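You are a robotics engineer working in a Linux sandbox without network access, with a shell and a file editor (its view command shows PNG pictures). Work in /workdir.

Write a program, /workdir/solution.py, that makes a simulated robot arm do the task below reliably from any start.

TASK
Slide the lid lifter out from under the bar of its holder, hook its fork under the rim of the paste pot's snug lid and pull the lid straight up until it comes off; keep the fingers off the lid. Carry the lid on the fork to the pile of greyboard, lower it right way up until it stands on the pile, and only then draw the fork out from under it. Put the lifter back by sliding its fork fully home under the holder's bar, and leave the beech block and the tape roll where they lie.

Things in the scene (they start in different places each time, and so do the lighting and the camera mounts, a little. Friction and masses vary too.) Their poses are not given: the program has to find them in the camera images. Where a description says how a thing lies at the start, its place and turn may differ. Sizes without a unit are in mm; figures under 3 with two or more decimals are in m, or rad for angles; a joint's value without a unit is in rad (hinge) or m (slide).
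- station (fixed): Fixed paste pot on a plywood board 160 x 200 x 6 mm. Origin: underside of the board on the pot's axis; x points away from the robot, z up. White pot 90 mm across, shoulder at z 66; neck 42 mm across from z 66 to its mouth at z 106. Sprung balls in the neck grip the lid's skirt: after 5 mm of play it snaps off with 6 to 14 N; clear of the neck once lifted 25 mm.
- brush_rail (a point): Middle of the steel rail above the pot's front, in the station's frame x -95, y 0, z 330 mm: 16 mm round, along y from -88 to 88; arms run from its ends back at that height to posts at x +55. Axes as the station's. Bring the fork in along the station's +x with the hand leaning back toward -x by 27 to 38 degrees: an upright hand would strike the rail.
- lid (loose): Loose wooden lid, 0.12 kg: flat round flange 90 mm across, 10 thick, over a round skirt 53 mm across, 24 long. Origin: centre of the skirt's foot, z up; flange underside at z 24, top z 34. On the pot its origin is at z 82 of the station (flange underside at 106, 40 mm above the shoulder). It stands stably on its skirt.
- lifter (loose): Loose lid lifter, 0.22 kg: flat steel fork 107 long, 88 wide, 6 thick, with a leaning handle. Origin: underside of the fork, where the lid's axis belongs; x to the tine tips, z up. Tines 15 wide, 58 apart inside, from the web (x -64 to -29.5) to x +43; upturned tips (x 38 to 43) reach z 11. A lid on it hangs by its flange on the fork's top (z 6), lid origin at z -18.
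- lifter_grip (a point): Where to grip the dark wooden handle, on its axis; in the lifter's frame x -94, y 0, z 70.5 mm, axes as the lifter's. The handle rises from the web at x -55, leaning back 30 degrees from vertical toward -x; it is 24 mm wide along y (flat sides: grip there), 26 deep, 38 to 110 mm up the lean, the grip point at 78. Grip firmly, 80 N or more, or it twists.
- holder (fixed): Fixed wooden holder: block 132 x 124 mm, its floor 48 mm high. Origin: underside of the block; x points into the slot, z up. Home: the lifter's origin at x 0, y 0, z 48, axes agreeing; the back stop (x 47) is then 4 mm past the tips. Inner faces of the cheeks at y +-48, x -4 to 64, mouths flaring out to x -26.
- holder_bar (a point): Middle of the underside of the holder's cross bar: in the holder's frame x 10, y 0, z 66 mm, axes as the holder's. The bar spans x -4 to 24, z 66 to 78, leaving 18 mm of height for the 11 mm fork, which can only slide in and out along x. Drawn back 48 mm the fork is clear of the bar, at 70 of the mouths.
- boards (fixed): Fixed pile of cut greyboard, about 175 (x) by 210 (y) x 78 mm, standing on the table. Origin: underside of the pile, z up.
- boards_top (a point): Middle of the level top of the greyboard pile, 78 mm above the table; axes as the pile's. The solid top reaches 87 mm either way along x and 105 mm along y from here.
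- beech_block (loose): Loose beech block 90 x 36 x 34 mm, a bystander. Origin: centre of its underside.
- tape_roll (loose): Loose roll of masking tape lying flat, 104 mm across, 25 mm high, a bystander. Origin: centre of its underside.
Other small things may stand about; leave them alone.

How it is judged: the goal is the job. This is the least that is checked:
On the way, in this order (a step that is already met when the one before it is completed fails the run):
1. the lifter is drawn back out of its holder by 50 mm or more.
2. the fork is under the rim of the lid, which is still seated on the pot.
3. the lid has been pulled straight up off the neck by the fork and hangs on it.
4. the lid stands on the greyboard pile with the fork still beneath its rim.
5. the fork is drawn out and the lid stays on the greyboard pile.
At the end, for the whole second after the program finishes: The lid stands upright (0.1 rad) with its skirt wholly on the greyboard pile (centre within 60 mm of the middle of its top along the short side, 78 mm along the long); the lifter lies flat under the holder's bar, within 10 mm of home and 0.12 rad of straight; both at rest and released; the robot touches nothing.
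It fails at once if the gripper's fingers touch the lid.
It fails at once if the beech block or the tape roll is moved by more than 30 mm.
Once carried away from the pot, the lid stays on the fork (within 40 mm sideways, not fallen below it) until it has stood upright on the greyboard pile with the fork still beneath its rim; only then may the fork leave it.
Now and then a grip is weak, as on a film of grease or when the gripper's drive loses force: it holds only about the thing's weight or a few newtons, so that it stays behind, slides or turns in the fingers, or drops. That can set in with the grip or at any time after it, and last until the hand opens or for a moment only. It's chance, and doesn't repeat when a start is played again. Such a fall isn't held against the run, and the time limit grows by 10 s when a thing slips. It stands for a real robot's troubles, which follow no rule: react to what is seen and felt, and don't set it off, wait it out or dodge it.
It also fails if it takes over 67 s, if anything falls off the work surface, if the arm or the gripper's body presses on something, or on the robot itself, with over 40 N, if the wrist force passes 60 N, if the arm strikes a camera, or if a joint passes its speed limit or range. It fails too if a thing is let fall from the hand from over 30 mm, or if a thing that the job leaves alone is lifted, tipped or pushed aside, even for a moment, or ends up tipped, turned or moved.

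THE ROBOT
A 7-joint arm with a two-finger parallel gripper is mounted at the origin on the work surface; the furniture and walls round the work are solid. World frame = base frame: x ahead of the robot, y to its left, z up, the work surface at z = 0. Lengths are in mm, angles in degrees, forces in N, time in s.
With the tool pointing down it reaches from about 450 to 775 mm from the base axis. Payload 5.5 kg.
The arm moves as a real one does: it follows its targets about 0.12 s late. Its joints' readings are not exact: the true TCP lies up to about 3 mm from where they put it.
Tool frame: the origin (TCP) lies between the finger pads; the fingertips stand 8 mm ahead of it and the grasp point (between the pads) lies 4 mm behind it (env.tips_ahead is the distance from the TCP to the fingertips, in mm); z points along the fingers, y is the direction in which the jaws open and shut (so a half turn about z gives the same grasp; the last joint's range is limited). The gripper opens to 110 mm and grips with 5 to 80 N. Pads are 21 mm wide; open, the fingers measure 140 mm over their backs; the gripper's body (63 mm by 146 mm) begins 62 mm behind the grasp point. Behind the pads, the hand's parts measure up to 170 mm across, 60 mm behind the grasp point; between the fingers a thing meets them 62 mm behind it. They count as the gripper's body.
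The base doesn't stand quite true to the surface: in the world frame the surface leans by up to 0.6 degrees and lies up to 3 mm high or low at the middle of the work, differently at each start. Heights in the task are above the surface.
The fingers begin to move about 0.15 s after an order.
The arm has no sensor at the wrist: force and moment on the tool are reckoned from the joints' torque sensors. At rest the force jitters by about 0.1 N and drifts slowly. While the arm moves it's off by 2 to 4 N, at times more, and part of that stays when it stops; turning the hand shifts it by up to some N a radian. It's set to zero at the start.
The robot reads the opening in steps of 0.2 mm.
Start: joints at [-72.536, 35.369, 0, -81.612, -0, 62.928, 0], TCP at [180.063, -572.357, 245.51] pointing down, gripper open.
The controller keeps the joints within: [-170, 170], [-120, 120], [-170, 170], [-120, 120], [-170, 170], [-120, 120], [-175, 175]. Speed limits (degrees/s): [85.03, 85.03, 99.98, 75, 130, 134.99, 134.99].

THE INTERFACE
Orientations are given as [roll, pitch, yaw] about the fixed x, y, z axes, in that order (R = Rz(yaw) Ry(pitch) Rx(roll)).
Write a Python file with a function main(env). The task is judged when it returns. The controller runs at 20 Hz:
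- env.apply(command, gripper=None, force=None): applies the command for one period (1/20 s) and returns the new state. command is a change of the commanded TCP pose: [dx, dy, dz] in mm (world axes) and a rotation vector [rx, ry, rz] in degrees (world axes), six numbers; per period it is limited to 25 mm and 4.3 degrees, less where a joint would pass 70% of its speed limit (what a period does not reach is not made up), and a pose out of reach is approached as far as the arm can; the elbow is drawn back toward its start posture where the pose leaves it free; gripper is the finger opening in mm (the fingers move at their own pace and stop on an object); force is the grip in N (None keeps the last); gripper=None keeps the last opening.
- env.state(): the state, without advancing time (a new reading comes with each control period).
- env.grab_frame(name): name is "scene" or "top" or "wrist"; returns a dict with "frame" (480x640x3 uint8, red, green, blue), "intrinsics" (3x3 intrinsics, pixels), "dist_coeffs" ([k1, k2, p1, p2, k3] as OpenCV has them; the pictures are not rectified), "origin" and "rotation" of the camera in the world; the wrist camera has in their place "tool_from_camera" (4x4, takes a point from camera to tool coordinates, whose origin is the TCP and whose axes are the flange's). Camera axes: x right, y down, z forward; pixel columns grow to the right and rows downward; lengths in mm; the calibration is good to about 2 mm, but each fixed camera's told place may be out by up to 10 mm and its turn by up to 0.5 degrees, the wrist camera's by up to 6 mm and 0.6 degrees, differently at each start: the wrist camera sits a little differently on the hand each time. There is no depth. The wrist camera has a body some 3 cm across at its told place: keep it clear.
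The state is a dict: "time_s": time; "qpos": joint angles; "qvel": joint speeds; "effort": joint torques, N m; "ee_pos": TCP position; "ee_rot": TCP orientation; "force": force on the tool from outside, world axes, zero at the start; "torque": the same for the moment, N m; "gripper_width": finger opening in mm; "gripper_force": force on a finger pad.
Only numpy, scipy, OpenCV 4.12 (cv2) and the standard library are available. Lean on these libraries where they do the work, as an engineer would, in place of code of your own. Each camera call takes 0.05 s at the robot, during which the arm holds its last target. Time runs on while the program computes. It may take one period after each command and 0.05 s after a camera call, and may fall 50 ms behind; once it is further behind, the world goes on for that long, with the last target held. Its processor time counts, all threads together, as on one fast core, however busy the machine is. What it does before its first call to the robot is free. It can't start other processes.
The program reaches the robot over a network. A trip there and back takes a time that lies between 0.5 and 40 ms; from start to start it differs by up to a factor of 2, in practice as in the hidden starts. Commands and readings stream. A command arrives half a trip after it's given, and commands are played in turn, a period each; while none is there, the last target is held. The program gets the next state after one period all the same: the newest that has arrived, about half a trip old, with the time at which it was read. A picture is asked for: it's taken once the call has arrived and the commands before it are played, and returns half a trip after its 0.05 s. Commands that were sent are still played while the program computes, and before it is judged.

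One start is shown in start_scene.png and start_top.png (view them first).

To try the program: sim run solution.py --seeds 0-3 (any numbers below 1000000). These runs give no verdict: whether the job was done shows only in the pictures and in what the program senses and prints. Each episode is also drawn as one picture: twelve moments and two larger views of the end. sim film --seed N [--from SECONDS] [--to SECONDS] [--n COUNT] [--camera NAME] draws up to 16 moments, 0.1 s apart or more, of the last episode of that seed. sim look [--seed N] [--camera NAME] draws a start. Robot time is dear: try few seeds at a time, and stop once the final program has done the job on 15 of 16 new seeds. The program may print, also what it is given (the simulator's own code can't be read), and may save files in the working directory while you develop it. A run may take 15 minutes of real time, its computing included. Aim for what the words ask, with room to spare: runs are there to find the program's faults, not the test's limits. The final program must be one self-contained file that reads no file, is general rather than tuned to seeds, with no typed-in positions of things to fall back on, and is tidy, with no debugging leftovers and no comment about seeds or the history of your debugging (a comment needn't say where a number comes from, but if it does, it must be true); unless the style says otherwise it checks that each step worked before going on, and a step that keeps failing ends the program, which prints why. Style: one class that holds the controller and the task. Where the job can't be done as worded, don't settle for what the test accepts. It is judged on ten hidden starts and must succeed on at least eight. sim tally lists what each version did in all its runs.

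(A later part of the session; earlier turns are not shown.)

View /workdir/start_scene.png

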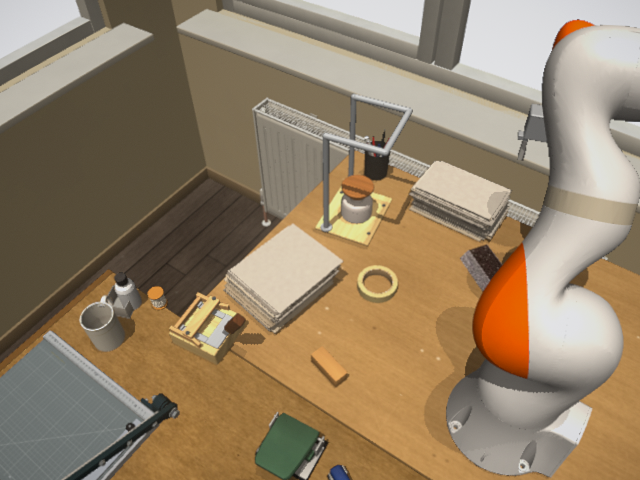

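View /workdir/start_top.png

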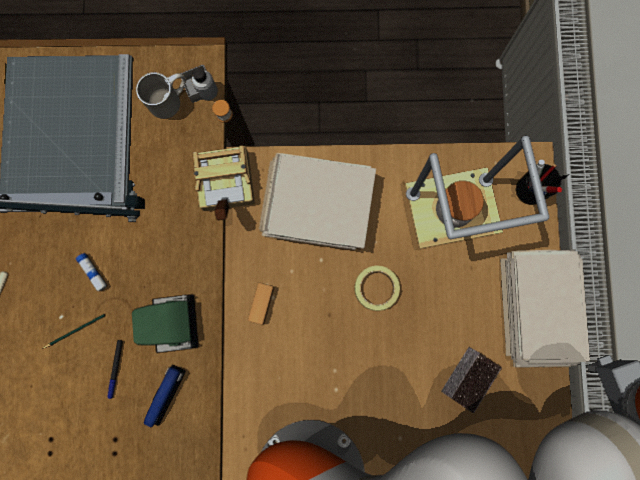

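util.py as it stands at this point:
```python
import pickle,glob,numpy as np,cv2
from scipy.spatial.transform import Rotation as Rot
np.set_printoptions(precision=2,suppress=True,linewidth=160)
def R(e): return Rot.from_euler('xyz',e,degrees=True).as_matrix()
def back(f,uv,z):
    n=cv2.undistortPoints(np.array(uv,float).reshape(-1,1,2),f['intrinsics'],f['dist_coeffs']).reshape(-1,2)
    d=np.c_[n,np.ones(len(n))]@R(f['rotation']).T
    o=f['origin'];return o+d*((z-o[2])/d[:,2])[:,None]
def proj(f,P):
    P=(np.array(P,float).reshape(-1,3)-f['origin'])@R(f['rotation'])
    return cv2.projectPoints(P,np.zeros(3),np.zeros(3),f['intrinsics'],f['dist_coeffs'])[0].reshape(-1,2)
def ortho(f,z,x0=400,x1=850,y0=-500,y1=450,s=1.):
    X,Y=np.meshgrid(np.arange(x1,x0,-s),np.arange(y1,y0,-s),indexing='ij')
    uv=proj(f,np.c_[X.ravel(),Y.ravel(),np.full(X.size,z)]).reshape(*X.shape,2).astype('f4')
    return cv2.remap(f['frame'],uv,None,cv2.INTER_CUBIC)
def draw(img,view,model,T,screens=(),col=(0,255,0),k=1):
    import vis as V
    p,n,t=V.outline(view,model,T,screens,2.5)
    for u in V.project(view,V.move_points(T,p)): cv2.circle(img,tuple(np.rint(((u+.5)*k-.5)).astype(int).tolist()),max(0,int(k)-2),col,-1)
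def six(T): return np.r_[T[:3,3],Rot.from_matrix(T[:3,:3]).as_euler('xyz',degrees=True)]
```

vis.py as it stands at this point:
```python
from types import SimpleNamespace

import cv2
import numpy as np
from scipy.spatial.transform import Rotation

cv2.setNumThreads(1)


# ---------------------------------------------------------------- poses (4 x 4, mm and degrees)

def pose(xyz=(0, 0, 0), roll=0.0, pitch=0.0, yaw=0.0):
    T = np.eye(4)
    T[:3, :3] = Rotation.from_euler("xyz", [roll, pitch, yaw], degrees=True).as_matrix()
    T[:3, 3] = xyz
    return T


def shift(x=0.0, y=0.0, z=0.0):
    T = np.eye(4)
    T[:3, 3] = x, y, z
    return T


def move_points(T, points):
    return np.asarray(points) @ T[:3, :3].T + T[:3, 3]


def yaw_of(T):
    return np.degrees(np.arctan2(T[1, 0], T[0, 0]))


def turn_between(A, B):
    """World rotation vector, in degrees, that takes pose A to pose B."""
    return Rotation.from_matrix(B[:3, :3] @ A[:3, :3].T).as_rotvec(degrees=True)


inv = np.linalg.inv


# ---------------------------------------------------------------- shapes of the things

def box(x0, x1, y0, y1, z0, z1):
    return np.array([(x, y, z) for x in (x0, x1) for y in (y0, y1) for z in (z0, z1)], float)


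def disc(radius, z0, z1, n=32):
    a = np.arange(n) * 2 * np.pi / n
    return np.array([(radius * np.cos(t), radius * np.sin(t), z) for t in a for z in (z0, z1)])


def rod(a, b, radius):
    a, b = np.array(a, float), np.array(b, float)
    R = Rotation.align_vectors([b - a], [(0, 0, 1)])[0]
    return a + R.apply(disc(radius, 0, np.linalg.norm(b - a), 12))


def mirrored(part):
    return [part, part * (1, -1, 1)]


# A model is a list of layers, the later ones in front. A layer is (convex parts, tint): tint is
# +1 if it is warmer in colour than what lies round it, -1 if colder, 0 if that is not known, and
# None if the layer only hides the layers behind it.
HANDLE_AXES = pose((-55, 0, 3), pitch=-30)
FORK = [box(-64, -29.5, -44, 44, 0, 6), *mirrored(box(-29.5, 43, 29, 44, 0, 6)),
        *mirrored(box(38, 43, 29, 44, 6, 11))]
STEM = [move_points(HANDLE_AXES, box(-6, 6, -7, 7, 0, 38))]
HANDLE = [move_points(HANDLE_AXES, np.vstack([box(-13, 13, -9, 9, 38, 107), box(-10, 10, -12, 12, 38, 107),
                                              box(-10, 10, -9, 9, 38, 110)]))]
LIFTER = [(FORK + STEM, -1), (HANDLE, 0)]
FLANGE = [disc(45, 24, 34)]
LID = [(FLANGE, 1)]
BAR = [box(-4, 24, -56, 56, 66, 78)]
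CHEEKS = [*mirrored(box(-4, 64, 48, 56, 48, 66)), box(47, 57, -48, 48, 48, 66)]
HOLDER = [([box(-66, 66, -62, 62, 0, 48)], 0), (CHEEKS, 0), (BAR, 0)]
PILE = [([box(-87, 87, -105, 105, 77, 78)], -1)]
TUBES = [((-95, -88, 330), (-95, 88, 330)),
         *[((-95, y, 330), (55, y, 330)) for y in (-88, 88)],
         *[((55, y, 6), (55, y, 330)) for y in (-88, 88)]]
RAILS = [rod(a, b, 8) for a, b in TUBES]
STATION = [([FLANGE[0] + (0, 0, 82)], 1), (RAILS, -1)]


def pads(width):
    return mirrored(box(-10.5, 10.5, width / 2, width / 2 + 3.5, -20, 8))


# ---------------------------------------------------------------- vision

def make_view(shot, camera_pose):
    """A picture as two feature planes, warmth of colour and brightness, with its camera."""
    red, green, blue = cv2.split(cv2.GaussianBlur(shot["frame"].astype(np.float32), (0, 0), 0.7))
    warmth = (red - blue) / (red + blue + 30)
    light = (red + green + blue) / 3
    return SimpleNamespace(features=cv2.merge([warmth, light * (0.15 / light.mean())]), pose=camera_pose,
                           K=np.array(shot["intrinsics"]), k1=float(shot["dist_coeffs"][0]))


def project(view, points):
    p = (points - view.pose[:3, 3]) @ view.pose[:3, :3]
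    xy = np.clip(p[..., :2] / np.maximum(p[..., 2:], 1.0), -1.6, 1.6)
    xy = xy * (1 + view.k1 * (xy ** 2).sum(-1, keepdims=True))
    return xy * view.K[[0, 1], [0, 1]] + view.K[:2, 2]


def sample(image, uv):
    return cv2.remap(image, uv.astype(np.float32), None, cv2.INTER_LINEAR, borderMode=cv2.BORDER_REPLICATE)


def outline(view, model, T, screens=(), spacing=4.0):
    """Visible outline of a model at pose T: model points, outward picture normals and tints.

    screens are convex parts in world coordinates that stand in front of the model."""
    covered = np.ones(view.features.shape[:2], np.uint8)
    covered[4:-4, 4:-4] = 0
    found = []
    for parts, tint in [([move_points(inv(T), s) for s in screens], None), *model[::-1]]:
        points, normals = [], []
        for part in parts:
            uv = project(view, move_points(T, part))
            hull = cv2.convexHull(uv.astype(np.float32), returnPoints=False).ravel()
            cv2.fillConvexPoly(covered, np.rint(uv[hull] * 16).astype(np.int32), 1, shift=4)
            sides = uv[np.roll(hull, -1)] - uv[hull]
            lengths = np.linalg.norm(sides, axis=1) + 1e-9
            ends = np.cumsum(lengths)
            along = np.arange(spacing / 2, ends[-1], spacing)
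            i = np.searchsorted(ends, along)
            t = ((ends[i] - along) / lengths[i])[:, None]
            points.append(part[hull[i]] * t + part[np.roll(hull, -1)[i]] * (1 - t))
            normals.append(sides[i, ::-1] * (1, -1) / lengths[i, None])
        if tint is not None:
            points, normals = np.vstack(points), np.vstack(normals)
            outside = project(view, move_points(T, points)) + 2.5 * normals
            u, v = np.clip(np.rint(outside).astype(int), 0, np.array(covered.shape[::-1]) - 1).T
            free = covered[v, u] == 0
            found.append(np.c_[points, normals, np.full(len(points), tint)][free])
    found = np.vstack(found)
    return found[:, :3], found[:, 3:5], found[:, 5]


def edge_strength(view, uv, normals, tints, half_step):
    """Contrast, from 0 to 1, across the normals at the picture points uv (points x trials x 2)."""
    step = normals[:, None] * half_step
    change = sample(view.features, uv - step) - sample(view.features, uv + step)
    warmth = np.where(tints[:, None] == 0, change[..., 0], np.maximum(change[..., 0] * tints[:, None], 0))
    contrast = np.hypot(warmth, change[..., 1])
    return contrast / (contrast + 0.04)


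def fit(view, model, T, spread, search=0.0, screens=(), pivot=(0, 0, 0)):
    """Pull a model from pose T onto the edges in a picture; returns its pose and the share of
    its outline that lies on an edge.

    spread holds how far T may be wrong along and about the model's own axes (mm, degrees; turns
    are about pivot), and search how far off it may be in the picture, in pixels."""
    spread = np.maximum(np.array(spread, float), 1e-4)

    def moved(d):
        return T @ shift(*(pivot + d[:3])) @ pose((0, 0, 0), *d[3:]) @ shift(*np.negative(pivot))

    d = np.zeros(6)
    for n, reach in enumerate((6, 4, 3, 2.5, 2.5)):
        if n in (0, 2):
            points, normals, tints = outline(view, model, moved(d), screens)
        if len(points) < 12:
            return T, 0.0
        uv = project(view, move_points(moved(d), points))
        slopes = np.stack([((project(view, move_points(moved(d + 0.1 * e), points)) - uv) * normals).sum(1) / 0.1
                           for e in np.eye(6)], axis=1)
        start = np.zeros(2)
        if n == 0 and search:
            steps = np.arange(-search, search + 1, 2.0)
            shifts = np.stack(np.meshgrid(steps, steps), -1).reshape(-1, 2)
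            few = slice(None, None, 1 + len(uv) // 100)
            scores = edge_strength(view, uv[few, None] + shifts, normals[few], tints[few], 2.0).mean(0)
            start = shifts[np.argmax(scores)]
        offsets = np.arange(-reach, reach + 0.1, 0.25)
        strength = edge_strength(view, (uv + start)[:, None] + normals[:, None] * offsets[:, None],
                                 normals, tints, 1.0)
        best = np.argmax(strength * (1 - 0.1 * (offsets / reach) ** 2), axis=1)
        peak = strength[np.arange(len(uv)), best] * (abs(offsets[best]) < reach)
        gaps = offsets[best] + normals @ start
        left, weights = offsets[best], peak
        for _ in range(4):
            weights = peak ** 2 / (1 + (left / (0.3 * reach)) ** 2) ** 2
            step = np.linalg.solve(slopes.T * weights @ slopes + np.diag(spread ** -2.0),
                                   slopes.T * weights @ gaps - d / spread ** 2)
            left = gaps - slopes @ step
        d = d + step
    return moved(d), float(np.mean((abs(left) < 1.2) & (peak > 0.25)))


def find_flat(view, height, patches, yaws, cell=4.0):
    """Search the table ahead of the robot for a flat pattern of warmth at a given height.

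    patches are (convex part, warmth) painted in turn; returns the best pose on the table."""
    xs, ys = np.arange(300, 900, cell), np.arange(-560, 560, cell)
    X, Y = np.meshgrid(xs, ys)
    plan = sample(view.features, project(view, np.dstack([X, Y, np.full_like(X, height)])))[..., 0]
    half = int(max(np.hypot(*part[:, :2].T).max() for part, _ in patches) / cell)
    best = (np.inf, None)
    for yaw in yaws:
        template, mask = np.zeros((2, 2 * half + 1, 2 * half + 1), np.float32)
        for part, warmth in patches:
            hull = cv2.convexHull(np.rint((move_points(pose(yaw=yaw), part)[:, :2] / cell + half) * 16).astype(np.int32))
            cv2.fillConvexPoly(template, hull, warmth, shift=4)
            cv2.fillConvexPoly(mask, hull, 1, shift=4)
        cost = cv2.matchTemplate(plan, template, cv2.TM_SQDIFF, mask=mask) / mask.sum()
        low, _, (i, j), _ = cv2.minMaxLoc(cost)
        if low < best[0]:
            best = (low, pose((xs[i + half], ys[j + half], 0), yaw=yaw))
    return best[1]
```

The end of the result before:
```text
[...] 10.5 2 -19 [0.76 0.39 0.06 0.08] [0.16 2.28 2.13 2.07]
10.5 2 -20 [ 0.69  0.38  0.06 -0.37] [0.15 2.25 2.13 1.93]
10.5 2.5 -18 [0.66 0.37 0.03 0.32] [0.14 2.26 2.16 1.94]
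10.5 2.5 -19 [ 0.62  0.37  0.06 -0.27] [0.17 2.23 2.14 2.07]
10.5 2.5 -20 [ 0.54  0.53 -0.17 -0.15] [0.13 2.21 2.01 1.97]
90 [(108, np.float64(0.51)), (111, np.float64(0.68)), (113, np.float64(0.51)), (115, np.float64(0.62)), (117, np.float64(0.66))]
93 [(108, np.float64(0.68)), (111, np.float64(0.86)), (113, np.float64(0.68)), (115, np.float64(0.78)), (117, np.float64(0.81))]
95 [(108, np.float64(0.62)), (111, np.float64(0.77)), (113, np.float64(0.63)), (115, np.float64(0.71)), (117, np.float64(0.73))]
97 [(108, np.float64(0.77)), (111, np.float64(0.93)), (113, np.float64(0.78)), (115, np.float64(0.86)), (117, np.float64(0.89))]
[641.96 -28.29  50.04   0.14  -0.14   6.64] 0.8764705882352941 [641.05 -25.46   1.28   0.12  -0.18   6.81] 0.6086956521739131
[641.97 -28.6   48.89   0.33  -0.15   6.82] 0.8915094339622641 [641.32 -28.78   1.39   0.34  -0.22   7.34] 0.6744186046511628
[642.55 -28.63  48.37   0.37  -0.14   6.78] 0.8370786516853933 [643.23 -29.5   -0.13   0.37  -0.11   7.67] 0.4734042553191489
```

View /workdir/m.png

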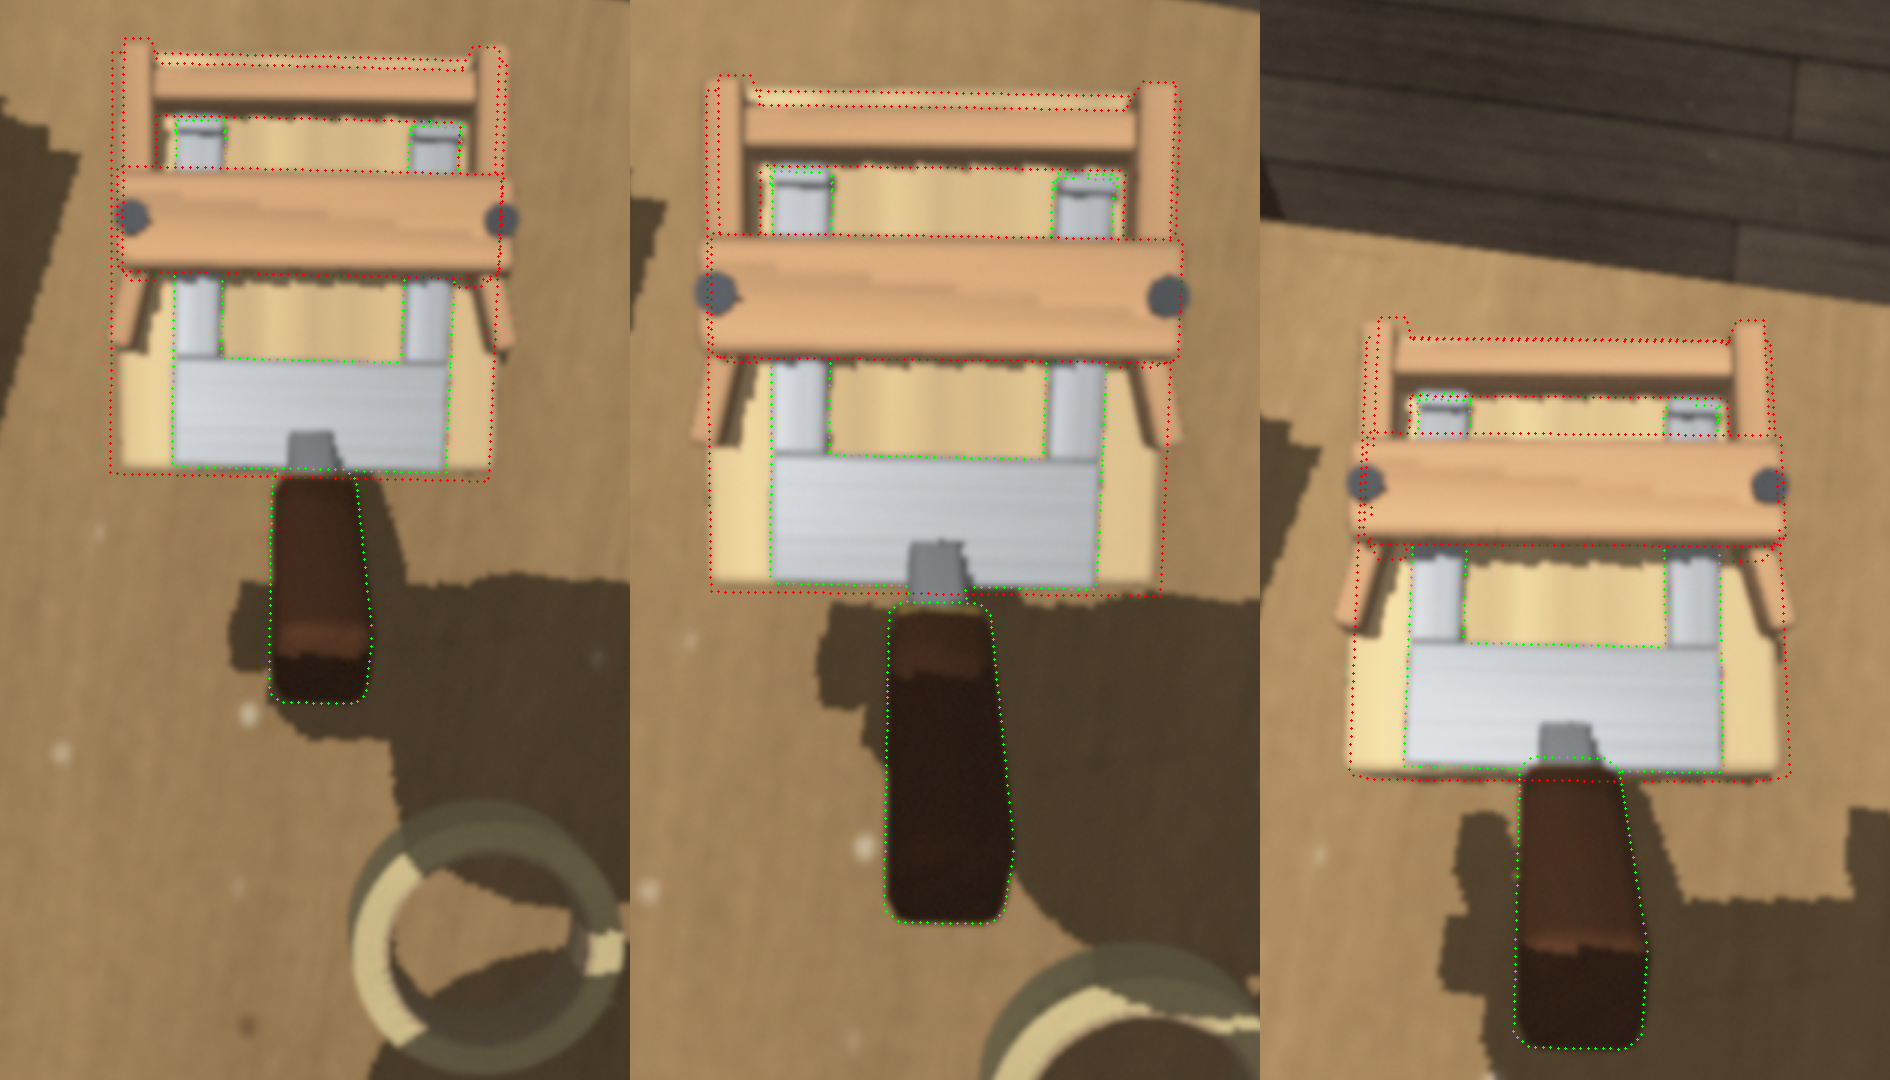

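```bash
cd /workdir; cat > t3.py <<'E'
from vis import *
S=[(640,-298,-14),(617,-28,13),(624,250,-12),(570,-80,2),(667,181,-12),(639,-304,-6),(587,-346,-3),(622,-287,-8),(614,229,8),(639,-258,8),(564,-328,-10),(607,212,-13),(616,-310,-10),(627,-323,-7),(576,-48,11)]
for lean in (27,32,38):
  d=[np.linalg.norm((pose((x,y,0),yaw=a)@shift(-80-94,0,88+70.5)@pose(pitch=-lean)@shift(z=271.5))[:3,3]-(0,0,360)) for x,y,a in S]
  cam=[(shift(-94,0,z+70.5)@pose(pitch=-lean)@shift(79.2,0,124.4))[[0,2],3] for z in range(88,128)]
  print(lean,np.round(d),'reachable',sum(np.array(d)>410.4),'of',len(d),'| camera centre to rail axis',min(np.hypot(c[0]+95,c[1]-330) for c in cam).round(1))
E
python3 t3.py
```

```text
27 [420. 343. 458. 290. 450. 440. 442. 411. 373. 458. 389. 424. 416. 441.
 306.] reachable 10 of 15 | camera centre to rail axis 15.1
32 [400. 324. 446. 270. 434. 422. 427. 393. 353. 444. 372. 412. 397. 423.
 287.] reachable 7 of 15 | camera centre to rail axis 2.2
38 [377. 304. 433. 247. 418. 402. 410. 372. 331. 429. 353. 399. 376. 403.
 267.] reachable 4 of 15 | camera centre to rail axis 13.2
```

```bash
cd /workdir; python3 - <<'E'
s=open('vis.py').read()
s=s.replace("BAR = [box(-4, 24, -56, 56, 66, 78)]","BAR = [box(-4, 24, -58, 58, 66, 78)]")
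s=s.replace("""CHEEKS = [*mirrored(box(-4, 64, 48, 56, 48, 66)), box(47, 57, -48, 48, 48, 66)]
HOLDER = [([box(-66, 66, -62, 62, 0, 48)], 0), (CHEEKS, 0), (BAR, 0)]
PILE = [([box(-87, 87, -105, 105, 77, 78)], -1)]""","""CHEEKS = [*mirrored(box(-4, 64, 48, 58, 48, 66)), box(47, 57, -48, 48, 48, 66)]
HOLDER = [(CHEEKS, 0), (BAR, 0), (mirrored(disc(5, 78, 80, 12) + (10, 53, 0)), -1)]
HOME = shift(z=48)
LOADED_HOLDER = [([part + HOME[:3, 3] for part in parts], tint) for parts, tint in LIFTER] + HOLDER
PILE = [([box(-96, 96, -112, 112, 70, 78)], -1)]""")
s=s.replace("box(-10.5, 10.5, width / 2, width / 2 + 3.5, -20, 8)","box(-10, 10, width / 2, width / 2 + 2, -18.3, 8)")
i=s.index("def find_flat")
s=s[:i]+'''def find_flat(view, height, patches, yaws=(0,), count=1, cell=4.0):
    """Search the table ahead of the robot for a flat pattern of warmth at a given height.

    patches are (convex part, warmth), painted in turn. Returns the count best poses on the table."""
    xs, ys = np.arange(300, 900, cell), np.arange(-560, 560, cell)
    X, Y = np.meshgrid(xs, ys)
    plan = sample(view.features, project(view, np.dstack([X, Y, np.full_like(X, height)])))[..., 0]
    half = int(max(np.hypot(*part[:, :2].T).max() for part, _ in patches) / cell)
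    costs = []
    for yaw in yaws:
        template, mask = np.zeros((2, 2 * half + 1, 2 * half + 1), np.float32)
        for part, warmth in patches:
            corners = move_points(pose(yaw=yaw), part)[:, :2] / cell + half
            hull = cv2.convexHull(np.rint(corners * 16).astype(np.int32))
            cv2.fillConvexPoly(template, hull, warmth, shift=4)
            cv2.fillConvexPoly(mask, hull, 1, shift=4)
        costs.append(cv2.matchTemplate(plan, template, cv2.TM_SQDIFF, mask=mask) / mask.sum())
    cost = np.min(costs, axis=0)
    j, i = np.nonzero(cost == cv2.erode(cost, np.ones((half, half), np.uint8)))
    turn = np.argmin(costs, axis=0)
    return [pose((xs[i[k] + half], ys[j[k] + half], 0), yaw=yaws[turn[j[k], i[k]]])
            for k in np.argsort(cost[j, i])[:count]]


def best_fit(view, model, guesses, *args, **kwargs):
    return max((fit(view, model, T, *args, **kwargs) for T in guesses), key=lambda result: result[1])
'''
s=s.replace("from scipy.spatial.transform","from scipy.ndimage import uniform_filter1d\nfrom scipy.spatial.transform")
open('vis.py','w').write(s)
E
cat > task.py <<'E'


# ---------------------------------------------------------------- the arm and its paths

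# The hand frame has its origin at the grasp point, x toward the wrist camera and z up the hand.
HAND_TO_TOOL = pose(pitch=180) @ shift(z=4)
WRIST = np.array([0, 0, 271.5])     # centre of the wrist joints, in the hand frame
SHOULDER = np.array([0, 0, 360.0])
REACH = (418, 770)                  # shoulder to wrist; the elbow's limit is met at 410.4
PERIOD = 0.05
GRIP_POINT = shift(-94, 0, 70.5)
# Rounded boxes (centre, half sizes, radius): fingers, gripper body, flange, wrist, its cap, camera.
HAND_SOLIDS = np.array([(0, 0, 25, 11, 46, 37, 0), (0, 0, 98, 31.5, 76, 37, 0), (0, 0, 185, 0, 0, 10, 55),
                        (*WRIST, 0, 0, 0, 82), (0, -62, WRIST[2], 15, 0, 0, 50), (79, 10, 124, 0, 0, 0, 22)])
FORK_SOLID = np.array([(-10.5, 0, 5.5, 53.5, 44, 5.5, 0)])
LID_SOLID = np.array([(0, 0, -1, 30, 30, 17, 0)])


def hand_on(lifter, lean):
    """Pose of a hand that holds the lifter at its grip point, leaning back by lean."""
    return lifter @ GRIP_POINT @ pose(pitch=-lean)


def wrist_reach(hands):
    return np.linalg.norm(hands[..., :3, :3] @ WRIST + hands[..., :3, 3] - SHOULDER, axis=-1)


def distance_to(solids, frames, obstacles):
    """For each frame, the least distance of its rounded boxes from spheres (x, y, z, radius)."""
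    local = (obstacles[:, :3] - frames[:, None, :3, 3]) @ frames[:, :3, :3]
    gaps = [np.linalg.norm(np.maximum(abs(local - s[:3]) - s[3:6], 0), axis=-1) - s[6] for s in solids]
    return (np.min(gaps, axis=0) - obstacles[:, 3]).min(axis=1)


def slab(T, half_x, half_y, top):
    """Spheres of no size over a level top."""
    X, Y = np.meshgrid(np.linspace(-half_x, half_x, 5), np.linspace(-half_y, half_y, 5))
    return np.c_[move_points(T, np.c_[X.ravel(), Y.ravel(), np.full(X.size, top)]), np.zeros(X.size)]


def path_through(hands, speed, turn_speed=60.0):
    """Hand poses, one a period, along straight legs through the given poses with rounded corners."""
    hands = np.array(hands)
    keys = np.c_[hands[:, :3, 3], Rotation.from_matrix(hands[:, :3, :3]).as_euler("xyz", degrees=True)]
    keys[:, 3:] = np.unwrap(keys[:, 3:], period=360, axis=0)
    wrists = hands[:, :3, :3] @ WRIST + hands[:, :3, 3]
    legs = [np.linalg.norm(np.diff(v, axis=0), axis=1) / limit
            for v, limit in ((keys[:, :3], speed), (wrists, max(speed, 280)), (keys[:, 3:], turn_speed))]
    times = np.r_[0, np.cumsum(np.max(legs, axis=0) + 1e-6)]
    ease = 3 if speed < 100 else 5
    ticks = np.arange(1 - ease, times[-1] / PERIOD + ease) * PERIOD
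    rows = np.column_stack([np.interp(ticks, times, column) for column in keys.T])
    for _ in range(2):
        rows = uniform_filter1d(rows, ease, axis=0, mode="nearest")
    path = np.tile(np.eye(4), (len(rows) - 1, 1, 1))
    path[:, :3, :3] = Rotation.from_euler("xyz", rows[1:, 3:], degrees=True).as_matrix()
    path[:, :3, 3] = rows[1:, :3]
    return path


class LidJob:
    """Controller and task."""

    OPEN = 56            # finger opening round the handle
    GRIP_FORCE = 80
    FAST = 300           # mm/s
    DRAW_BACK = 72       # the fork is clear of the holder's mouths
    STAND_OFF = 95       # the fork is clear of the lid
    ENTRY_HEIGHT = 88    # fork's underside going under the lid's rim, over the table
    CARRY_HEIGHT = 136   # the same with the lid clear of the neck

    def __init__(self, env):
        self.env = env
        self.state = env.state()
        self.target = self.hand()
        self.camera = None      # wrist camera in the hand frame
        self.held = None        # lifter in the hand frame, while it is gripped
        self.lid_on = "pot"

    # ------------------------------------------------------------ controller

    def hand(self):
        return pose(self.state["ee_pos"], *self.state["ee_rot"]) @ inv(HAND_TO_TOOL)

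    def step(self, hand, gripper=None):
        old, new = self.target @ HAND_TO_TOOL, hand @ HAND_TO_TOOL
        self.state = self.env.apply(np.r_[new[:3, 3] - old[:3, 3], turn_between(old, new)],
                                    gripper=gripper, force=self.GRIP_FORCE)
        self.target = hand

    def settle(self):
        for n in range(15):
            self.step(self.target)
            if n >= 2 and np.linalg.norm((self.hand() - self.before)[:3, 3]) < 0.15:
                break
            self.before = self.hand()

    def follow(self, path, max_force, gripper=None):
        """Play a path; stop and return False if the force changes by more than max_force."""
        rest = np.array(self.state["force"])
        for hand in path:
            self.step(hand, gripper)
            if np.linalg.norm(self.state["force"] - rest) > max_force:
                self.step(self.hand())
                self.settle()
                return False
        self.settle()
        return True

    def move(self, *hands, speed=FAST, max_force=22, gripper=None):
        if not self.follow(path_through([self.target, *hands], speed), max_force, gripper):
            raise RuntimeError("the hand met something on its way")
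        if np.linalg.norm((self.hand() - self.target)[:3, 3]) > 1.5:
            self.target = self.hand()
            self.follow(path_through([self.target, hands[-1]], min(speed, 90)), max_force)

    def move_lifter(self, *lifters, **kwargs):
        self.move(*(T @ inv(self.held) for T in lifters), **kwargs)

    def feel(self, lifter, speed, max_force):
        """Move the lifter toward a pose; True if it met something."""
        return not self.follow(path_through([self.target, lifter @ inv(self.held)], speed), max_force)

    def fingers(self, opening):
        for n in range(30):
            width = self.state["gripper_width"]
            self.step(self.target, opening)
            if n >= 5 and abs(self.state["gripper_width"] - width) < 0.3:
                break

    # ------------------------------------------------------------ keeping clear

    def map_obstacles(self):
        tubes = np.vstack([np.linspace(a, b, int(np.linalg.norm(np.subtract(a, b)) / 15)) for a, b in TUBES])
        self.frame = np.c_[move_points(self.station, tubes), np.full(len(tubes), 8.0)]
        self.obstacles = np.vstack([self.frame, slab(self.station, 40, 40, 116),
                                    slab(self.pile, 96, 112, 78), slab(self.holder @ shift(19), 45, 58, 80)])

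    def clearance(self, hands, held, obstacles):
        hands = np.array(hands)
        gaps = [distance_to(HAND_SOLIDS, hands, obstacles)]
        if held is not None:
            solids = np.vstack([FORK_SOLID, LID_SOLID]) if self.lid_on == "fork" else FORK_SOLID
            gaps.append(distance_to(solids, hands @ held, obstacles))
        return np.min(gaps, axis=0)

    def plan(self, goal, margin=25):
        """Poses that lead to goal within reach and clear of things: straight, or over a height."""
        ends = np.array([self.target, goal])
        end_gaps = self.clearance(ends, self.held, self.obstacles)

        def passable(*hands):
            path = path_through(hands, self.FAST)[::2]
            from_ends = np.linalg.norm(path[:, None, :3, 3] - ends[:, :3, 3], axis=-1)
            needed = np.minimum((end_gaps - 2 + 0.1 * from_ends).min(axis=1), margin)
            reach = wrist_reach(path)
            return (reach.min() > min(REACH[0], *wrist_reach(ends) - 1) and reach.max() < REACH[1]
                    and (self.clearance(path, self.held, self.obstacles) > needed).all())

        def climbs(end, height):
            for x, y in ((0, 0), (0, 50), (0, -50), (50, 0), (-60, 0), (40, 70), (40, -70)):
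                aside = shift(x, y, min(15, height - end[2, 3])) @ end
                above = shift(x, y, height - end[2, 3]) @ end
                if passable(end, aside, above):
                    yield [aside, above] if x or y else [above]

        if passable(*ends):
            return [goal]
        lowest = ends[:, 2, 3].max()
        for height in (lowest, lowest + 45, *(h for h in (300, 385, 445, 480) if h > lowest + 45)):
            up, down = next(climbs(ends[0], height), None), next(climbs(goal, height), None)
            if up and down and passable(ends[0], *up, *down[::-1], goal):
                return [*up, *down[::-1], goal]
        raise RuntimeError("no clear path within the arm's reach")

    def travel(self, goal, **kwargs):
        self.move(*self.plan(goal), **kwargs)

    def choose_holder_lean(self):
        """The lean that lets the arm draw the lifter back with most room at the rail."""
        def merit(lean):
            hands = np.array([hand_on(self.holder @ HOME @ shift(x, 0, z), lean)
                              for x, z in ((0, 0), (0, 60), (-self.DRAW_BACK, 0), (-self.DRAW_BACK, 50))])
            return (min(wrist_reach(hands).min() - REACH[0], 0), min(self.clearance(hands, None, self.frame).min(), 30))
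        self.holder_lean = max(range(20, -16, -5), key=merit)

    def choose_approach(self):
        """Heading and lean at the pot, coming from the pile's side, and the heading on the pile."""
        side = np.sign((inv(self.station) @ self.pile)[1, 3])

        def merit(option):
            entry, lean = self.station @ pose(yaw=-side * option[0]), option[1]
            hands = np.array([hand_on(entry @ shift(x, 0, z), lean)
                              for x in (0, -40, -70, -self.STAND_OFF) for z in (self.ENTRY_HEIGHT, 112, self.CARRY_HEIGHT)])
            gap = self.clearance(hands, inv(hand_on(np.eye(4), lean)), self.frame).min()
            return min(wrist_reach(hands).min() - REACH[0] - 5, 0), min(gap, 18)
        turn, self.pot_lean = max(((t, lean) for lean in (46, 49, 52, 43) for t in (76, 79, 73, 82, 85, 88)), key=merit)
        self.pot_heading = yaw_of(self.station) - side * turn
        rests = [pose(self.pile[:3, 3] + (0, 0, 78), yaw=-side * t) for t in range(5, 90, 3)]
        self.rest = min(rests, key=lambda T: abs(wrist_reach(hand_on(T, self.pot_lean)) - 520))

    # ------------------------------------------------------------ seeing

    def fixed_view(self, name):
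        shot = self.env.grab_frame(name)
        return make_view(shot, pose(shot["origin"], *shot["rotation"]))

    def wrist_view(self):
        """The wrist picture, with the hand's own parts that stand in it."""
        hand, half = self.hand(), self.state["gripper_width"] / 2
        view = make_view(self.env.grab_frame("wrist"), hand @ self.camera)
        parts = [*mirrored(box(-11, 11, half, half + 17, -12, 62)), box(-33, 33, -85, 85, 60, 100)]
        view.hand_parts = [move_points(hand, part) for part in parts]
        return view

    @staticmethod
    def seen(name, result, least=0.5):
        if result[1] < least:
            raise RuntimeError(f"the {name} cannot be made out in the picture")
        return result[0]

    def calibrate_wrist_camera(self):
        shot = self.env.grab_frame("wrist")
        told = np.array(shot["tool_from_camera"])
        tool = self.seen("pair of finger pads",
                         fit(make_view(shot, told), [(pads(self.state["gripper_width"]), 0)], np.eye(4),
                             (4, 4, 4, 0.3, 0.3, 0.3), 20, pivot=told[:3, 3]), 0.4)
        self.camera = HAND_TO_TOOL @ inv(tool) @ told

    def survey(self):
        """Find the station, the pile and the holder in the top camera's picture."""
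        view = self.fixed_view("top")
        yaws, spread = range(-24, 25, 8), (10, 10, 0, 0, 0, 8)
        lids = find_flat(view, 116, [(disc(58, 0, 0), 0.2), (FLANGE[0], 0.43)], count=5)
        self.station = self.seen("station", best_fit(view, STATION, [self.turn_to_rail(view, T) for T in lids], spread, 6))
        piles = find_flat(view, 78, [(box(-112, 112, -128, 128, 0, 0), 0.25), (PILE[0][0][0], 0.04)], yaws, 2)
        self.pile = self.seen("pile", best_fit(view, PILE, piles, spread, 6), 0.4)
        holders = find_flat(view, 54, [(box(-64, 64, -62, 62, 0, 0), 0.24), *((part, 0) for part in FORK),
                                       (BAR[0], 0.28)], yaws, 3, cell=3.0)
        self.holder = self.seen("holder", best_fit(view, LOADED_HOLDER, holders, spread, 6))
        self.map_obstacles()

    @staticmethod
    def turn_to_rail(view, station):
        points, normals, tints = outline(view, STATION[1:], station)
        turned = [station @ pose(yaw=yaw) for yaw in range(-30, 31, 3)]
        uv = np.stack([project(view, move_points(T, points)) for T in turned], axis=1)
        return turned[np.argmax(edge_strength(view, uv, normals, tints, 3.0).mean(axis=0))]

    def screens(self, view):
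        """What may stand between the wrist camera and the lifter."""
        parts = view.hand_parts + [move_points(self.holder, BAR[0])] * self.near_holder()
        return parts + [move_points(self.lid, FLANGE[0])]

    def near_holder(self):
        return bool(np.hypot(*(self.hand() - self.holder @ GRIP_POINT)[:2, 3]) < 90 and self.hand()[2, 3] < 200)

    def lifter(self):
        return self.hand() @ self.held

    def check_grip(self):
        """Measure the lifter in the hand; returns the picture."""
        view = self.wrist_view()
        if self.lid_on == "fork":
            self.lid = self.lifter() @ shift(z=-18)
        lifter, share = fit(view, LIFTER, self.lifter(), (1.5, 1, 1.5, 0.4, 1, 0.5), 0, self.screens(view), GRIP_POINT[:3, 3])
        self.note("grip", view, LIFTER, lifter, share, inv(self.lifter() @ GRIP_POINT) @ lifter @ GRIP_POINT)
        if share < 0.4 or self.state["gripper_width"] < 18:
            raise RuntimeError("slipped")
        self.held = inv(self.hand()) @ lifter
        return view

    def find_lid(self, view, spread, search):
        lid, share = fit(view, LID, self.lid, (spread, spread, 3, 0, 0, 0), search, view.hand_parts)
        self.note("lid", view, LID, lid, share, inv(self.lifter()) @ lid)
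        self.lid = self.seen("lid", (lid, share))

    def note(self, *args):
        pass

    # ------------------------------------------------------------ the task

    def locate_lifter(self):
        """Look at the holder from above the rail's height, then from close by."""
        self.travel(shift(z=265) @ hand_on(self.holder @ HOME, 15), gripper=self.OPEN)
        view = self.wrist_view()
        holder = self.seen("holder", fit(view, LOADED_HOLDER, self.holder, (10, 10, 3, 0, 0, 2), 24, view.hand_parts), 0.4)
        correction = shift(*(holder - self.holder)[:3, 3])
        self.note("far", view, LOADED_HOLDER, holder, 0, correction)
        self.holder, self.station, self.pile = holder, correction @ self.station, correction @ self.pile
        self.lid = self.station @ shift(z=82)
        self.map_obstacles()
        self.choose_holder_lean()
        self.choose_approach()
        self.travel(shift(z=55) @ hand_on(self.holder @ HOME, self.holder_lean))
        view = self.wrist_view()
        lifter = self.seen("lifter", fit(view, LIFTER, self.holder @ HOME, (4, 4, 3, 0.3, 0.3, 2), 12, self.screens(view)))
        self.holder, share = fit(view, HOLDER, lifter @ inv(HOME), (2, 2, 0, 0, 0, 1), 0, view.hand_parts)
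        self.note("near", view, LIFTER, lifter, 0, lifter)
        self.note("holder", view, HOLDER, self.holder, share, inv(self.holder) @ lifter)
        return lifter

    def grip(self, lifter, lean):
        self.move(hand_on(lifter, lean), speed=90)
        self.fingers(0)
        self.held = inv(self.hand()) @ lifter
        self.check_grip()

    def release(self):
        lifter, self.held = self.lifter(), None
        self.fingers(self.OPEN)
        return lifter

    def draw_from_holder(self):
        start = self.lifter() @ shift(z=3)
        self.move_lifter(start, start @ shift(-self.DRAW_BACK), speed=80, max_force=15)
        self.check_grip()

    def set_on_pile(self):
        self.move_lifter(shift(z=9) @ self.rest, speed=90)
        if not self.feel(shift(z=-10) @ self.rest, 12, 5):
            raise RuntimeError("the fork does not meet the pile")
        self.note("touch", None, None, None, 0, inv(self.rest) @ self.lifter())
        self.rest[2, 3] = self.lifter()[2, 3]

    def fork_under_lid(self, back):
        return pose(self.lid[:3, 3] + (0, 0, self.ENTRY_HEIGHT - 82), yaw=self.pot_heading) @ shift(-back)

    def hook_lid(self):
        self.travel(self.fork_under_lid(self.STAND_OFF) @ shift(z=20) @ inv(self.held))
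        self.find_lid(self.check_grip(), 6, 20)
        self.move_lifter(self.fork_under_lid(self.STAND_OFF), self.fork_under_lid(62), speed=90, max_force=12)
        self.find_lid(self.check_grip(), 2, 0)
        self.move_lifter(self.fork_under_lid(60), self.fork_under_lid(0), speed=50, max_force=12)
        self.find_lid(self.check_grip(), 2, 0)

    def pull_lid(self):
        start = self.fork_under_lid(0)
        self.move_lifter(start, start @ shift(z=self.CARRY_HEIGHT - self.ENTRY_HEIGHT), speed=30, max_force=28)
        self.lid_on = "fork"
        self.find_lid(self.check_grip(), 2, 0)

    def run(self):
        self.calibrate_wrist_camera()
        self.survey()
        self.grip(self.locate_lifter(), self.holder_lean)
        self.draw_from_holder()
        self.move_lifter(self.lifter() @ shift(z=50), speed=200)
        self.travel(shift(z=30) @ self.rest @ inv(self.held))
        self.check_grip()
        self.set_on_pile()
        self.grip(self.release(), self.pot_lean)
        self.move_lifter(self.lifter() @ shift(z=30), speed=200)
        self.check_grip()
        self.hook_lid()
        self.pull_lid()
        self.move_lifter(self.lifter() @ shift(-self.STAND_OFF), speed=120)
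        self.travel(shift(z=45) @ self.rest @ inv(self.held))
        self.find_lid(self.check_grip(), 2, 0)
        self.move_lifter(shift(z=23) @ self.rest, speed=90)
        self.move_lifter(shift(z=9) @ self.rest, speed=30)
        self.lid_on, self.lid = "pile", self.rest.copy()
        self.find_lid(self.check_grip(), 2, 0)
        self.set_on_pile()
        self.grip(self.release(), self.holder_lean)
        start = self.lifter() @ shift(z=6)
        self.move_lifter(start, start @ shift(-self.STAND_OFF), speed=80, max_force=12)
        self.find_lid(self.check_grip(), 2, 0)
        self.move_lifter(self.lifter() @ shift(z=50), speed=200)
        mouth = self.holder @ HOME @ shift(-self.DRAW_BACK, 0, 3)
        self.travel(mouth @ shift(z=47) @ inv(self.held))
        self.check_grip()
        self.move_lifter(mouth, speed=90)
        self.check_grip()
        self.move_lifter(mouth, mouth @ shift(self.DRAW_BACK), speed=60, max_force=12)
        self.feel(self.holder @ HOME @ shift(z=-4), 12, 5)
        lifter = self.release()
        self.move(shift(z=55) @ self.target, speed=150)
        view = self.wrist_view()
        lifter, share = fit(view, LIFTER, lifter, (4, 4, 3, 0.3, 0.3, 2), 12, self.screens(view))
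        self.note("end", view, LIFTER, lifter, share, inv(self.holder @ HOME) @ lifter)


def main(env):
    LidJob(env).run()
E
cat > hooks.py <<'E'

import pickle,time,traceback
class Rec:
    def __init__(s,env): s.e=env;s.log=[];s.shots=[]
    def state(s): return s.e.state()
    def apply(s,*a,**k):
        r=s.e.apply(*a,**k);s.log.append(r);return r
    def grab_frame(s,n):
        f=s.e.grab_frame(n);s.shots.append((n,f,s.e.state()));return f
def _six(T): return np.r_[T[:3,3],Rotation.from_matrix(T[:3,:3]).as_euler('xyz',degrees=True)]
def main(env):
    np.set_printoptions(precision=1,suppress=True,linewidth=200)
    r=Rec(env);notes=[]
    class J(LidJob):
        def note(s,name,view,model,T,share,d):
            print(f"{s.state['time_s']:5.1f} {name:6s} {share:.2f}",_six(d),s.state['gripper_width'])
            if view is not None: notes.append((name,len(r.shots)-1,view.pose,model,T))
    j=J(r)
    try: j.run()
    except Exception: traceback.print_exc(limit=-4,file=__import__('sys').stdout)
    print('end',j.state['time_s'],[getattr(j,a,None) for a in('holder_lean','pot_lean','pot_heading')],_six(j.station)[[0,1,5]])
    pickle.dump((r.log,r.shots,notes),open(f'data/r_{time.time():.3f}.pkl','wb'))
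E
cat > build.sh <<'E'
cat vis.py task.py > cur.py; cat cur.py hooks.py > dev.py
E
sh build.sh; cat > t4.py <<'E'
# offline: survey on saved frames, planner over random layouts
from util import *
from cur import *
import time,sys
D=[pickle.load(open(f,'rb')) for f in sorted(glob.glob('data/s_*'))]
class E:
    def __init__(s,d):s.d=d
    def state(s):return s.d['state']
    def grab_frame(s,n):return s.d[n]
def chk(j):
    j.map_obstacles();out=[];tt=0
    def go(a,b,held,name):
        nonlocal tt
        j.held=held
        if a is not None:j.target=a
        t=time.process_time()
        try:p=j.plan(b)
        except RuntimeError: out.append(name+':FAIL');j.target=b;return
        tt+=time.process_time()-t
        P=path_through([j.target,*p],300);out.append(f"{name}:{len(p)}/{len(P)*.05:.1f}s/z{P[:,2,3].max():.0f}/c{j.clearance(P,held,j.frame).min():.0f}");j.target=b
    H=j.holder@HOME;j.lid=j.station@shift(z=82)
    go(None,shift(z=265)@hand_on(H,15),None,'T1');j.choose_holder_lean();j.choose_approach();a,b=j.holder_lean,j.pot_lean
    go(None,shift(z=55)@hand_on(H,a),None,'dn')
    h1=inv(hand_on(np.eye(4),a));h2=inv(hand_on(np.eye(4),b))
    go(hand_on(H@shift(-72,0,53),a),hand_on(shift(z=30)@j.rest,a),h1,'h>p')
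    go(hand_on(shift(z=30)@j.rest,b),hand_on(j.fork_under_lid(95)@shift(z=20),b),h2,'p>s')
    j.lid_on='fork';go(hand_on(j.fork_under_lid(95)@shift(z=48),b),hand_on(shift(z=45)@j.rest,b),h2,'s>p');j.lid_on='pile'
    go(hand_on(j.rest@shift(-95,0,56),a),hand_on(H@shift(-72,0,50),a),h1,'p>h')
    c=j.clearance([hand_on(H@shift(x,0,z),a) for x in(0,-36,-72) for z in (0,50)],None,j.frame).min()
    hs=np.array([hand_on(j.fork_under_lid(x)@shift(z=z),b) for x in range(0,96,19) for z in (0,24,48)])
    return f"{a} {b} {j.pot_heading-yaw_of(j.station):.0f} rest{yaw_of(j.rest):.0f} hc{c:.0f} sc{j.clearance(hs,h2,j.frame).min():.0f} r{wrist_reach(hs).min():.0f},{wrist_reach(hand_on(j.rest@shift(-95),a)):.0f} "+' '.join(out)+f' cpu{tt:.2f}'
if __name__=='__main__':
  for d in D:
    j=LidJob(E(d));t=time.process_time();j.calibrate_wrist_camera();j.survey();t=time.process_time()-t
    print(*[six(T)[[0,1,5]].round() for T in(j.station,j.holder,j.pile)],round(t,2),chk(j))
E
python3 t4.py
```

```text
[ 640. -298.  -14.] [647. -30.   7.] [613. 199. -10.] 0.3 10 52 -76 rest-35 hc52 sc21 r642,539 T1:1/2.7s/z384/c61 dn:1/1.2s/z383/c66 h>p:3/1.6s/z178/c91 p>s:1/1.8s/z179/c21 s>p:1/1.8s/z206/c21 p>h:1/1.8s/z204/c92 cpu0.02
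[617. -28.  13.] [ 633. -256.   -3.] [572. 257.   1.] 0.3 20 52 -76 rest-32 hc42 sc21 r538,527 T1:1/2.1s/z384/c73 dn:1/1.2s/z383/c33 h>p:3/4.2s/z445/c36 p>s:1/1.0s/z179/c8 s>p:4/1.8s/z300/c23 p>h:3/4.3s/z445/c36 cpu0.06
Traceback (most recent call last):
  File "/workdir/t4.py", line 34, in <module>
    j=LidJob(E(d));t=time.process_time();j.calibrate_wrist_camera();j.survey();t=time.process_time()-t
                                                                    ~~~~~~~~^^
  File "/workdir/cur.py", line 457, in survey
    self.station = self.seen("station", best_fit(view, STATION, [self.turn_to_rail(view, T) for T in lids], spread, 6))
                   ~~~~~~~~~^^^^^^^^^^^^^^^^^^^^^^^^^^^^^^^^^^^^^^^^^^^^^^^^^^^^^^^^^^^^^^^^^^^^^^^^^^^^^^^^^^^^^^^^^^^
  File "/workdir/cur.py", line 441, in seen
    raise RuntimeError(f"the {name} cannot be made out in the picture")
RuntimeError: the station cannot be made out in the picture
```

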